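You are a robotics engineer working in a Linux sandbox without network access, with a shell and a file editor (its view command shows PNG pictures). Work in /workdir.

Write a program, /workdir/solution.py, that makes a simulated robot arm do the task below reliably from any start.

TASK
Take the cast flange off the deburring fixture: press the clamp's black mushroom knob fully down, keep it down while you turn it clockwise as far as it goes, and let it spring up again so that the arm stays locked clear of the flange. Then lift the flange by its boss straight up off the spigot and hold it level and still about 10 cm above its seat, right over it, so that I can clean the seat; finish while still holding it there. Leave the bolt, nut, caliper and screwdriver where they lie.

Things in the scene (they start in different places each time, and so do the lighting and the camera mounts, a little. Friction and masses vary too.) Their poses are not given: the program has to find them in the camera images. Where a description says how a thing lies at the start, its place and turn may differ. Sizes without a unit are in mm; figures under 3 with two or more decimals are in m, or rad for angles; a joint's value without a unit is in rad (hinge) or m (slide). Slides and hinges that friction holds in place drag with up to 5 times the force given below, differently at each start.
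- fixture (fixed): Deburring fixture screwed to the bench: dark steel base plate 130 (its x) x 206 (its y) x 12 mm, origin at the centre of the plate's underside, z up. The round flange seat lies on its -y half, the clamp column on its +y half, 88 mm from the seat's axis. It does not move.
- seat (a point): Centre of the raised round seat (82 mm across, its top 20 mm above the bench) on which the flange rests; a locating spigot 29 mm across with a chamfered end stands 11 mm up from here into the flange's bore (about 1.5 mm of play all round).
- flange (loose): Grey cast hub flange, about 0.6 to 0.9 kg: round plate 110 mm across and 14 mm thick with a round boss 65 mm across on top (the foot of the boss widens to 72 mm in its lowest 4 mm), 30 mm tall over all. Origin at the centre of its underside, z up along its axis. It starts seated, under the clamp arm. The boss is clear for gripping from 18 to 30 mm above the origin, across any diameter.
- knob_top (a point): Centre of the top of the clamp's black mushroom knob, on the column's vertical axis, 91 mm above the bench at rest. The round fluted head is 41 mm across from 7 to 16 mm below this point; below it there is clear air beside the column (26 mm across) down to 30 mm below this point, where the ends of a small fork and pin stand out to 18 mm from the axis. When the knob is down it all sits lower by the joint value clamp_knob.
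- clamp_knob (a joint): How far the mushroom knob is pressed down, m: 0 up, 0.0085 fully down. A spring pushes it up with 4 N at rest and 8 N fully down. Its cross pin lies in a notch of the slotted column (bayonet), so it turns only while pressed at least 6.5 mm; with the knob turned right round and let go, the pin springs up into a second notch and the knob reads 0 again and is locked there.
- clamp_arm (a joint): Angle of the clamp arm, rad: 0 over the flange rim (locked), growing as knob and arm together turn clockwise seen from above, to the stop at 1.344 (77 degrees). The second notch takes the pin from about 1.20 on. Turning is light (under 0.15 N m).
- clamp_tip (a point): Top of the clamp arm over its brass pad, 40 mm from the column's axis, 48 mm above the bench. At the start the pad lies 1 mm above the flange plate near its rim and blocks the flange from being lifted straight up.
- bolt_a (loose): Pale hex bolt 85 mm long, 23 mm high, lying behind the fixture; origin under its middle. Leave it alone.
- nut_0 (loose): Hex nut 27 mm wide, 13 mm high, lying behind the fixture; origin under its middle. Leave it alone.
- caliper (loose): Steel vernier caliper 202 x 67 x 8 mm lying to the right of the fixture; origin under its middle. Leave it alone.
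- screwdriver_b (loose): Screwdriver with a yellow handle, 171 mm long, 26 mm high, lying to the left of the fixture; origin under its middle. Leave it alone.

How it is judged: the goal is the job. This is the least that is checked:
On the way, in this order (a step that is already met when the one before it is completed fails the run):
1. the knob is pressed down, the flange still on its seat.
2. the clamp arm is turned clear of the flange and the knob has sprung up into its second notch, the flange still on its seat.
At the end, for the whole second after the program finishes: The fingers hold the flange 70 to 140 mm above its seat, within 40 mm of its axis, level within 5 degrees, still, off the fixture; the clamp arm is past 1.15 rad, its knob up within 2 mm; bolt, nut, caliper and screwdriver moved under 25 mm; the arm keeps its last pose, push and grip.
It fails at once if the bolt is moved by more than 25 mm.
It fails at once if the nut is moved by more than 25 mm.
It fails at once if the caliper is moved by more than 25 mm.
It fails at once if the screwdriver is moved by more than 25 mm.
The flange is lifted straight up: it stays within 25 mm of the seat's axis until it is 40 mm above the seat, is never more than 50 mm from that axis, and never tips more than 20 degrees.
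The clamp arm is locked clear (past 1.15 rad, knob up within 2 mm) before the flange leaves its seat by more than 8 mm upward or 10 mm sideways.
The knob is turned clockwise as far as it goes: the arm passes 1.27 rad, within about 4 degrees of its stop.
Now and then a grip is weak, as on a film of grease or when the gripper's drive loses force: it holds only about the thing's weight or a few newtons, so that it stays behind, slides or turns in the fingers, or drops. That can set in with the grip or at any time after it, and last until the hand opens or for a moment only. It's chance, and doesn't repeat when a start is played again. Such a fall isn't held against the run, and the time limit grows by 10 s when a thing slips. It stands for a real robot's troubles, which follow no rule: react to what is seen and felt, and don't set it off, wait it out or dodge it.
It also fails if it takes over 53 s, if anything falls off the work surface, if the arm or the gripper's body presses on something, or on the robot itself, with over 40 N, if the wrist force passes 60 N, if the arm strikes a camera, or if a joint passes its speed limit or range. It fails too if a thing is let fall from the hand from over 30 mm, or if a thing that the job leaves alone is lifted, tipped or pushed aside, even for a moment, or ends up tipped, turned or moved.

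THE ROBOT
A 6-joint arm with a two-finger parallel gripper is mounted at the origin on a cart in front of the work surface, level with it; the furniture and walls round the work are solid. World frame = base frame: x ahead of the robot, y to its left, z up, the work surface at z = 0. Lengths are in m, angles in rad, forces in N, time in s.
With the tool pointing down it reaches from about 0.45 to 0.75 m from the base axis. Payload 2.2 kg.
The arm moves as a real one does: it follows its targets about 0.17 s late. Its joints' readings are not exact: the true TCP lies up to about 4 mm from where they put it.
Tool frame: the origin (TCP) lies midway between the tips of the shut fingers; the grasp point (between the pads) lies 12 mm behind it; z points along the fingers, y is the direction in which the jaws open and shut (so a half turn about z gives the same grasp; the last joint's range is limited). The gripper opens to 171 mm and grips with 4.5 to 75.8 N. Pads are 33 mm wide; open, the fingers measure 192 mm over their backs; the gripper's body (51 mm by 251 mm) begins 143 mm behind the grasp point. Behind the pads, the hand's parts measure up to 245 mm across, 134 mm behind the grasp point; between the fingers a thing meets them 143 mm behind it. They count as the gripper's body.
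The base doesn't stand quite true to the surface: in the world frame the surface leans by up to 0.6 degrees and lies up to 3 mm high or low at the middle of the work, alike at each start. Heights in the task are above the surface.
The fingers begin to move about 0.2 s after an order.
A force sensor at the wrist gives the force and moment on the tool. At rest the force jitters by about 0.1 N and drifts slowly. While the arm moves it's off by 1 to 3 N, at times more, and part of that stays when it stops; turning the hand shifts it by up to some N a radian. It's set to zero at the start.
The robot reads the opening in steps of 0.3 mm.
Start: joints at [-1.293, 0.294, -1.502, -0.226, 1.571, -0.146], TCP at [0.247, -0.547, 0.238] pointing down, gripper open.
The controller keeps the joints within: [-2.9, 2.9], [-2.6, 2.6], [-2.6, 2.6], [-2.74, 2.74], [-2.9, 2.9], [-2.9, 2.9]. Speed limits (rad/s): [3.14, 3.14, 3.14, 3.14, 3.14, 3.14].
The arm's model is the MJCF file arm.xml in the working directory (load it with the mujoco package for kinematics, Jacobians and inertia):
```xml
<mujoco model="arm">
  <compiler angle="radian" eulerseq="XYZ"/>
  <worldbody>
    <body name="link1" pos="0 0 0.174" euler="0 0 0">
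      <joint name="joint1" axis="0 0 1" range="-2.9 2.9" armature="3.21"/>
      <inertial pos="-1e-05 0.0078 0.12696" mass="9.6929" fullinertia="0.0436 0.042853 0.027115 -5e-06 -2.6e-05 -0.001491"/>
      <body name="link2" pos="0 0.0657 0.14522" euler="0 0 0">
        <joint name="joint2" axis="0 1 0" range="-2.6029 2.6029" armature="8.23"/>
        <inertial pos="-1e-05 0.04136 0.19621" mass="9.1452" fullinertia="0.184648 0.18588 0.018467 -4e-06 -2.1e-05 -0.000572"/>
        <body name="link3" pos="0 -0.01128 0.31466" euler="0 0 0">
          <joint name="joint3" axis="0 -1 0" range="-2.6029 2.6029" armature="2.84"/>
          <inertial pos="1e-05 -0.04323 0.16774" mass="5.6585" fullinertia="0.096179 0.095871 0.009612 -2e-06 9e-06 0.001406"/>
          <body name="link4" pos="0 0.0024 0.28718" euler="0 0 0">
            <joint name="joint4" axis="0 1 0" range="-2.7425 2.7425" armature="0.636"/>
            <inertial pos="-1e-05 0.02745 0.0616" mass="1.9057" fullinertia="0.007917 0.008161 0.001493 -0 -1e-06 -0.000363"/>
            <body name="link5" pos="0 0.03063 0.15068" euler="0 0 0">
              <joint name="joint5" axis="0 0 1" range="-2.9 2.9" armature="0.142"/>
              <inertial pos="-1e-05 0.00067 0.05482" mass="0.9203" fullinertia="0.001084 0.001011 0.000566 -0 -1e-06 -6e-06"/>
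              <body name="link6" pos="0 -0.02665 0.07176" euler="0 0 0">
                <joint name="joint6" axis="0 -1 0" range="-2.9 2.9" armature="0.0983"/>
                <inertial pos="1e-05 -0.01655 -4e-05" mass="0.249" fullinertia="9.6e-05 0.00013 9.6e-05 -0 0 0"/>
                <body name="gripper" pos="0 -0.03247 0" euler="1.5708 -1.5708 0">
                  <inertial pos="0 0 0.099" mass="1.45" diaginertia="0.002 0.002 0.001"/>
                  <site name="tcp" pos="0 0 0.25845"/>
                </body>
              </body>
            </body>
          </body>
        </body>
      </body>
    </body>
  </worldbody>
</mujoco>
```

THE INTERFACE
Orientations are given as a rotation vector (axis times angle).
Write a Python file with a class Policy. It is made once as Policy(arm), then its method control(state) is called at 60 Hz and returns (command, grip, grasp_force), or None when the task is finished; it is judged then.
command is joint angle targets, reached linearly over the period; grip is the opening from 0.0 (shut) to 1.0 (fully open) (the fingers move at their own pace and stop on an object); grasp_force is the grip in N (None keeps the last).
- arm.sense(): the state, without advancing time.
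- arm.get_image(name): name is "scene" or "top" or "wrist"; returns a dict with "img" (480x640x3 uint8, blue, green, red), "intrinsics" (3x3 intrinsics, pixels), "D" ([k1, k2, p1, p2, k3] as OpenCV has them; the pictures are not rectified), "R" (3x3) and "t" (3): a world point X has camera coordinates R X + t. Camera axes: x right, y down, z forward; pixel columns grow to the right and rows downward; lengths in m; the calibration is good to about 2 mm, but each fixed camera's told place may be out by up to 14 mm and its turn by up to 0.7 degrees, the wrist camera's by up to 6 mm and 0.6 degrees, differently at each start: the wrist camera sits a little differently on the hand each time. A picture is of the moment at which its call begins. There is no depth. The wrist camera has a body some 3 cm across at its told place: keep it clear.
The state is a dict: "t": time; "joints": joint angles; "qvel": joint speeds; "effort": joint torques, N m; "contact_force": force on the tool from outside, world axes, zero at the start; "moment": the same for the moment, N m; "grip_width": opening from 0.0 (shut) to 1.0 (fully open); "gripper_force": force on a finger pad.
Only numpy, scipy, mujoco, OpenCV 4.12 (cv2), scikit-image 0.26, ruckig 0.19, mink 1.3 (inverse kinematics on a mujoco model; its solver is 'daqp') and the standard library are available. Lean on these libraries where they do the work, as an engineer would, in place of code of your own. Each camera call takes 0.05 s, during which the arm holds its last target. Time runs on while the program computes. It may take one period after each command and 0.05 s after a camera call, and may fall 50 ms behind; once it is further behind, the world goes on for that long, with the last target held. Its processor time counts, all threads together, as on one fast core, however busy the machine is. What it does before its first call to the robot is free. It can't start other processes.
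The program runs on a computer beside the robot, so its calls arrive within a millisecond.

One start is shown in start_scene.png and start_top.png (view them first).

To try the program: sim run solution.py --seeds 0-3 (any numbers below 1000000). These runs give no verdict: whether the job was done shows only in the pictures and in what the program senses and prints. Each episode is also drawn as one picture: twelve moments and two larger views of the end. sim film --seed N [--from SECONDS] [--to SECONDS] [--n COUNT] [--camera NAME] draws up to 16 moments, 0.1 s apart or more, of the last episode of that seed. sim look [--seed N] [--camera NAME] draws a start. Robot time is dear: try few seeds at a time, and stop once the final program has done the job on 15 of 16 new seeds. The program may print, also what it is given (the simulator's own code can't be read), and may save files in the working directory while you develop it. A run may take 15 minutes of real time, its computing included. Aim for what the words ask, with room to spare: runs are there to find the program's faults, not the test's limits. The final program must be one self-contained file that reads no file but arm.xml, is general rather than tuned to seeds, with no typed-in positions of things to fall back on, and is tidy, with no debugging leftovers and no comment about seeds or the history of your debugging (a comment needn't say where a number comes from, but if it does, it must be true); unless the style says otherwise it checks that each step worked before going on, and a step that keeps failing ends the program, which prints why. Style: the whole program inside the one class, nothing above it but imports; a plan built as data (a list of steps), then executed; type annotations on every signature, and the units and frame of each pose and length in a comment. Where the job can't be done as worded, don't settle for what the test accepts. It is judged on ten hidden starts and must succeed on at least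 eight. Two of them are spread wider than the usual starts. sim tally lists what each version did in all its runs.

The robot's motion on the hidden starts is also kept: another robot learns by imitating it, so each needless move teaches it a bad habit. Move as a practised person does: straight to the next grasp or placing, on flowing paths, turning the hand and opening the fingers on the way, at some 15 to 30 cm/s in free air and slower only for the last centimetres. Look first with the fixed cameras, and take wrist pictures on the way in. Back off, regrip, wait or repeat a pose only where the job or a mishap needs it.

View /workdir/start_scene.png

View /workdir/start_top.png

```bash
cd /workdir; ls -la; cat arm.xml; sim --help; sim run --help; sim look --help; sim film --help; nproc
```

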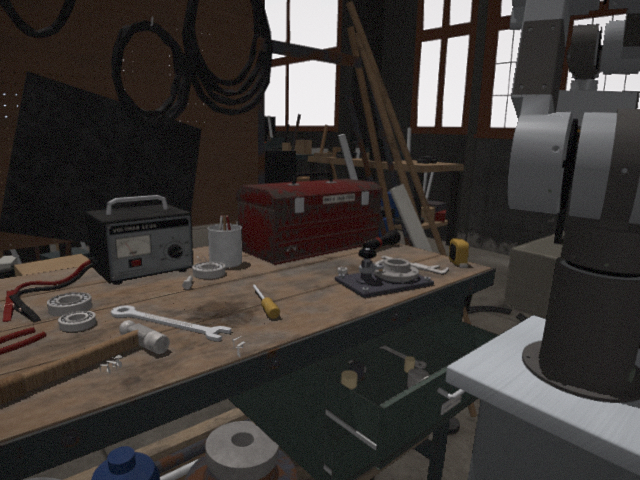

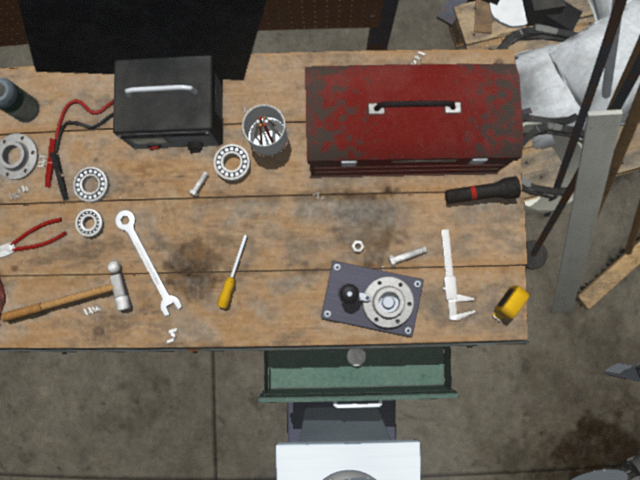

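```text
total 1048
drwxr-xr-x  3 agent agent   4096 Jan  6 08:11 .
drwxr-xr-x 23 root  root    4096 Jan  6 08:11 ..
-rw-r--r--  1 agent agent   2104 Jan  1  1970 arm.xml
drwxr-xr-x  2 agent agent   4096 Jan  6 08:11 pics
-rw-r--r--  1 agent agent 545811 Jan  1  1970 start_scene.png
-rw-r--r--  1 agent agent 504772 Jan  1  1970 start_top.png
<mujoco model="arm">
  <compiler angle="radian" eulerseq="XYZ"/>
  <worldbody>
    <body name="link1" pos="0 0 0.174" euler="0 0 0">
      <joint name="joint1" axis="0 0 1" range="-2.9 2.9" armature="3.21"/>
      <inertial pos="-1e-05 0.0078 0.12696" mass="9.6929" fullinertia="0.0436 0.042853 0.027115 -5e-06 -2.6e-05 -0.001491"/>
      <body name="link2" pos="0 0.0657 0.14522" euler="0 0 0">
        <joint name="joint2" axis="0 1 0" range="-2.6029 2.6029" armature="8.23"/>
        <inertial pos="-1e-05 0.04136 0.19621" mass="9.1452" fullinertia="0.184648 0.18588 0.018467 -4e-06 -2.1e-05 -0.000572"/>
        <body name="link3" pos="0 -0.01128 0.31466" euler="0 0 0">
          <joint name="joint3" axis="0 -1 0" range="-2.6029 2.6029" armature="2.84"/>
          <inertial pos="1e-05 -0.04323 0.16774" mass="5.6585" fullinertia="0.096179 0.095871 0.009612 -2e-06 9e-06 0.001406"/>
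          <body name="link4" pos="0 0.0024 0.28718" euler="0 0 0">
            <joint name="joint4" axis="0 1 0" range="-2.7425 2.7425" armature="0.636"/>
            <inertial pos="-1e-05 0.02745 0.0616" mass="1.9057" fullinertia="0.007917 0.008161 0.001493 -0 -1e-06 -0.000363"/>
            <body name="link5" pos="0 0.03063 0.15068" euler="0 0 0">
              <joint name="joint5" axis="0 0 1" range="-2.9 2.9" armature="0.142"/>
              <inertial pos="-1e-05 0.00067 0.05482" mass="0.9203" fullinertia="0.001084 0.001011 0.000566 -0 -1e-06 -6e-06"/>
              <body name="link6" pos="0 -0.02665 0.07176" euler="0 0 0">
                <joint name="joint6" axis="0 -1 0" range="-2.9 2.9" armature="0.0983"/>
                <inertial pos="1e-05 -0.01655 -4e-05" mass="0.249" fullinertia="9.6e-05 0.00013 9.6e-05 -0 0 0"/>
                <body name="gripper" pos="0 -0.03247 0" euler="1.5708 -1.5708 0">
                  <inertial pos="0 0 0.099" mass="1.45" diaginertia="0.002 0.002 0.001"/>
                  <site name="tcp" pos="0 0 0.25845"/>
                </body>
              </body>
            </body>
          </body>
        </body>
      </body>
    </body>
  </worldbody>
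</mujoco>usage: sim [-h] {run,look,film,tally} ...

positional arguments:
  {run,look,film,tally}

options:
  -h, --help            show this help message and exit
usage: sim run [-h] [--seeds SEEDS] [--film] program

positional arguments:
  program

options:
  -h, --help     show this help message and exit
  --seeds SEEDS
  --film
usage: sim look [-h] [--seed SEED] [--camera CAMERA]

options:
  -h, --help       show this help message and exit
  --seed SEED
  --camera CAMERA
usage: sim film [-h] [--seed SEED] [--from START] [--to STOP] [--n N]
                [--camera CAMERA]

options:
  -h, --help       show this help message and exit
  --seed SEED
  --from START
  --to STOP
  --n N
  --camera CAMERA
4
```

```bash
cd /workdir; for s in 1 2 3 4 5 6; do sim look --seed $s --camera top; done; sim look --seed 1 --camera wrist; ls pics; sim tally
```

```text
picture: /workdir/pics/look_1.png
picture: /workdir/pics/look_2.png
picture: /workdir/pics/look_3.png
picture: /workdir/pics/look_4.png
picture: /workdir/pics/look_5.png
picture: /workdir/pics/look_6.png
picture: /workdir/pics/look_7.png
look_1.png
look_2.png
look_3.png
look_4.png
look_5.png
look_6.png
look_7.png
no runs yet
```

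```bash
cd /workdir; python -c "
import cv2,numpy as np
ims=[cv2.imread(f'pics/look_{i}.png') for i in range(1,7)]
print(ims[0].shape)
cv2.imwrite('m.png',np.vstack([np.hstack(ims[:3]),np.hstack(ims[3:])]))"
```

View /workdir/m.png

View /workdir/pics/look_7.png

```text
(480, 640, 3)
```

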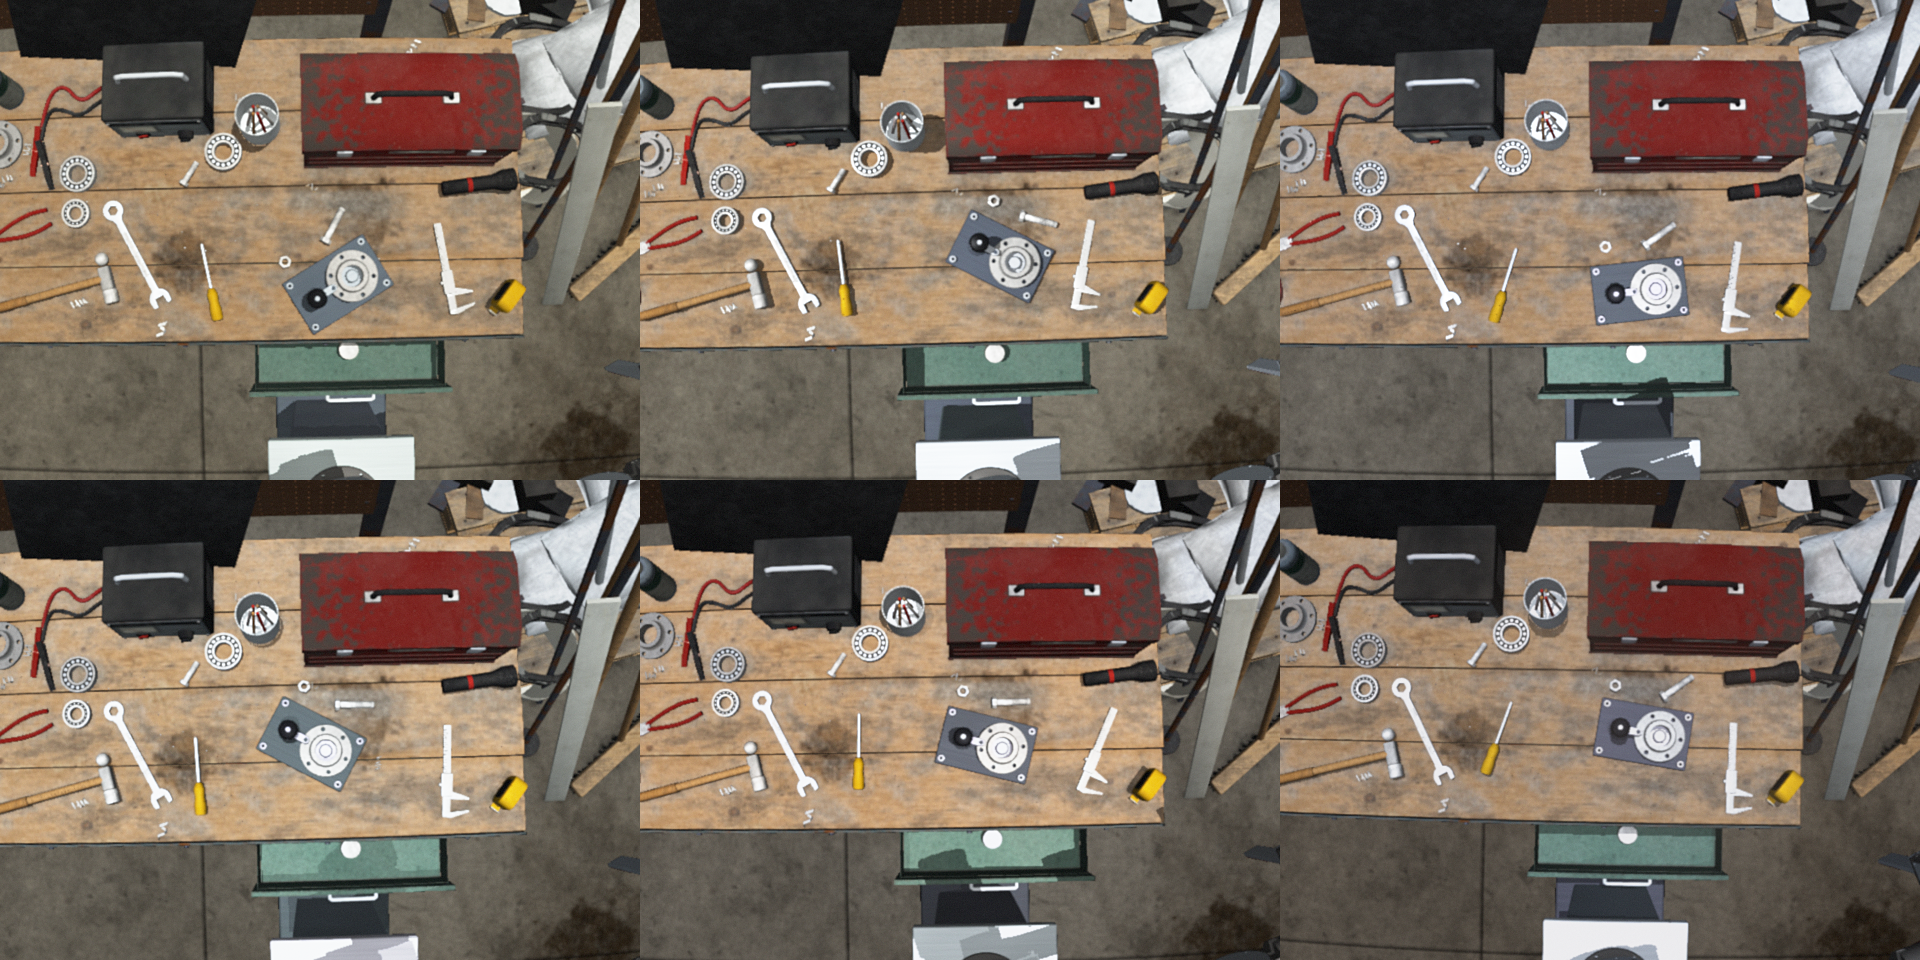

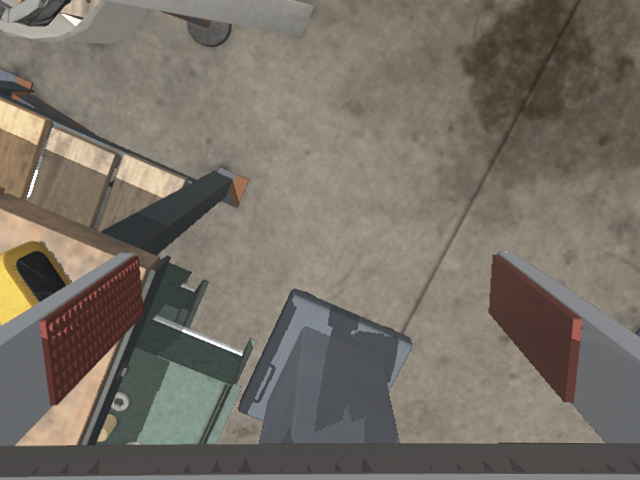

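```bash
cd /workdir; mkdir -p d; cat > probe0.py <<'E'
import numpy as np, mujoco, pickle, time
class Policy:
    def __init__(s, arm):
        s.arm=arm
    def control(s, st):
        o={n:s.arm.get_image(n) for n in ('top','scene','wrist')}
        o['st']=st
        pickle.dump(o,open('d/p0_%d.pkl'%int(time.time()*1000),'wb'))
        np.set_printoptions(precision=4,suppress=True)
        print(st)
        m=mujoco.MjModel.from_xml_path('arm.xml');d=mujoco.MjData(m);d.qpos[:]=st['joints'];mujoco.mj_kinematics(m,d)
        R=d.site_xmat[0].reshape(3,3);p=d.site_xpos[0];print(R,p)
        for n in ('top','scene','wrist'):
            c=o[n];print(n,c['intrinsics'],c['D'],c['R'],-c['R'].T@c['t'])
        print(R.T@c['R'].T, R.T@(-c['R'].T@c['t']-p))
        return None
E
sim run probe0.py --seeds 1-2
```

```text
seed 1: ran (1.45 s)
  peaks (forces smoothed over 0.04 s; joint_speed as a share of its limit): {'wrist_N': 0.13, 'joint_speed': 0.0}
  printed:
    {'t': 0.0, 'joints': array([-1.2934,  0.2943, -1.5125, -0.2203,  1.5709, -0.1463]), 'qvel': array([-0.0024,  0.0003, -0.0015,  0.0002,  0.0007,  0.0015]), 'effort': array([  0.3647, -46.059 ,  27.9227,  -6.2754,  -0.0287,   0.0119]), 'contact_force': array([0., 0., 0.]), 'moment': array([0.0066, 0.0044, 0.0025]), 'gripper_force': 0.0, 'grip_width': 1.0005833625014584}
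    [[ 0.4111 -0.9116 -0.0042]
     [-0.9115 -0.4111  0.0151]
     [-0.0155 -0.0024 -0.9999]] [ 0.2451 -0.5415  0.2322]
    top [[641.2988   0.     315.1118]
     [  0.     641.2988 251.7303]
     [  0.       0.       1.    ]] [-0.1487  0.      0.      0.      0.    ] [[-0.019  -0.9998  0.0038]
     [-0.9992  0.0189 -0.0363]
     [ 0.0362 -0.0045 -0.9993]] [0.4979 0.0725 1.3844]
    scene [[429.4323   0.     319.3355]
     [  0.     429.4323 240.0516]
     [  0.       0.       1.    ]] [-0.065  0.     0.     0.     0.   ] [[-0.6602 -0.7511 -0.0026]
     [-0.1859  0.1668 -0.9683]
     [ 0.7277 -0.6388 -0.2497]] [-0.1478  0.7265  0.3204]
    wrist [[502.9506   0.     327.6161]
     [  0.     502.9506 229.9974]
     [  0.       0.       1.    ]] [0.0164 0.     0.     0.     0.    ] [[-0.912  -0.4102 -0.0018]
     [-0.3994  0.887   0.2318]
     [-0.0935  0.2121 -0.9728]] [ 0.2765 -0.6155  0.4692]
    [[-0.0009 -0.9762 -0.2167]
     [ 1.     -0.0011  0.0004]
     [-0.0006 -0.2167  0.9762]] [ 0.0767  0.0013 -0.2382]
seed 2: ran (1.45 s)
  peaks (forces smoothed over 0.04 s; joint_speed as a share of its limit): {'wrist_N': 0.13, 'joint_speed': 0.0}
  printed:
    {'t': 0.0, 'joints': array([-1.2934,  0.2943, -1.5125, -0.2203,  1.5709, -0.1463]), 'qvel': array([-0.0026, -0.0008,  0.001 ,  0.0009, -0.0001, -0.0011]), 'effort': array([  0.362 , -46.0702,  27.9159,  -6.2775,  -0.0416,  -0.0092]), 'contact_force': array([0., 0., 0.]), 'moment': array([-0.0001,  0.001 ,  0.0007]), 'gripper_force': 0.0, 'grip_width': 1.0005833625014584}
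    [[ 0.4111 -0.9116 -0.0042]
     [-0.9115 -0.4111  0.0151]
     [-0.0155 -0.0024 -0.9999]] [ 0.2451 -0.5415  0.2322]
    top [[641.2988   0.     315.1118]
     [  0.     641.2988 251.7303]
     [  0.       0.       1.    ]] [-0.1487  0.      0.      0.      0.    ] [[-0.0307 -0.9995 -0.0036]
     [-0.9976  0.0309 -0.0614]
     [ 0.0615  0.0017 -0.9981]] [0.4913 0.0612 1.4223]
    scene [[429.4323   0.     319.3355]
     [  0.     429.4323 240.0516]
     [  0.       0.       1.    ]] [-0.065  0.     0.     0.     0.   ] [[-0.6703 -0.7421  0.0033]
     [-0.1933  0.1704 -0.9662]
     [ 0.7165 -0.6483 -0.2577]] [-0.1746  0.7119  0.3262]
    wrist [[502.9506   0.     327.6161]
     [  0.     502.9506 229.9974]
     [  0.       0.       1.    ]] [0.0164 0.     0.     0.     0.    ] [[-0.912  -0.4102 -0.0018]
     [-0.3994  0.887   0.2318]
     [-0.0935  0.2121 -0.9728]] [ 0.2765 -0.6155  0.4692]
    [[-0.0009 -0.9762 -0.2167]
     [ 1.     -0.0011  0.0004]
     [-0.0006 -0.2167  0.9762]] [ 0.0767  0.0013 -0.2382]
2 run
```

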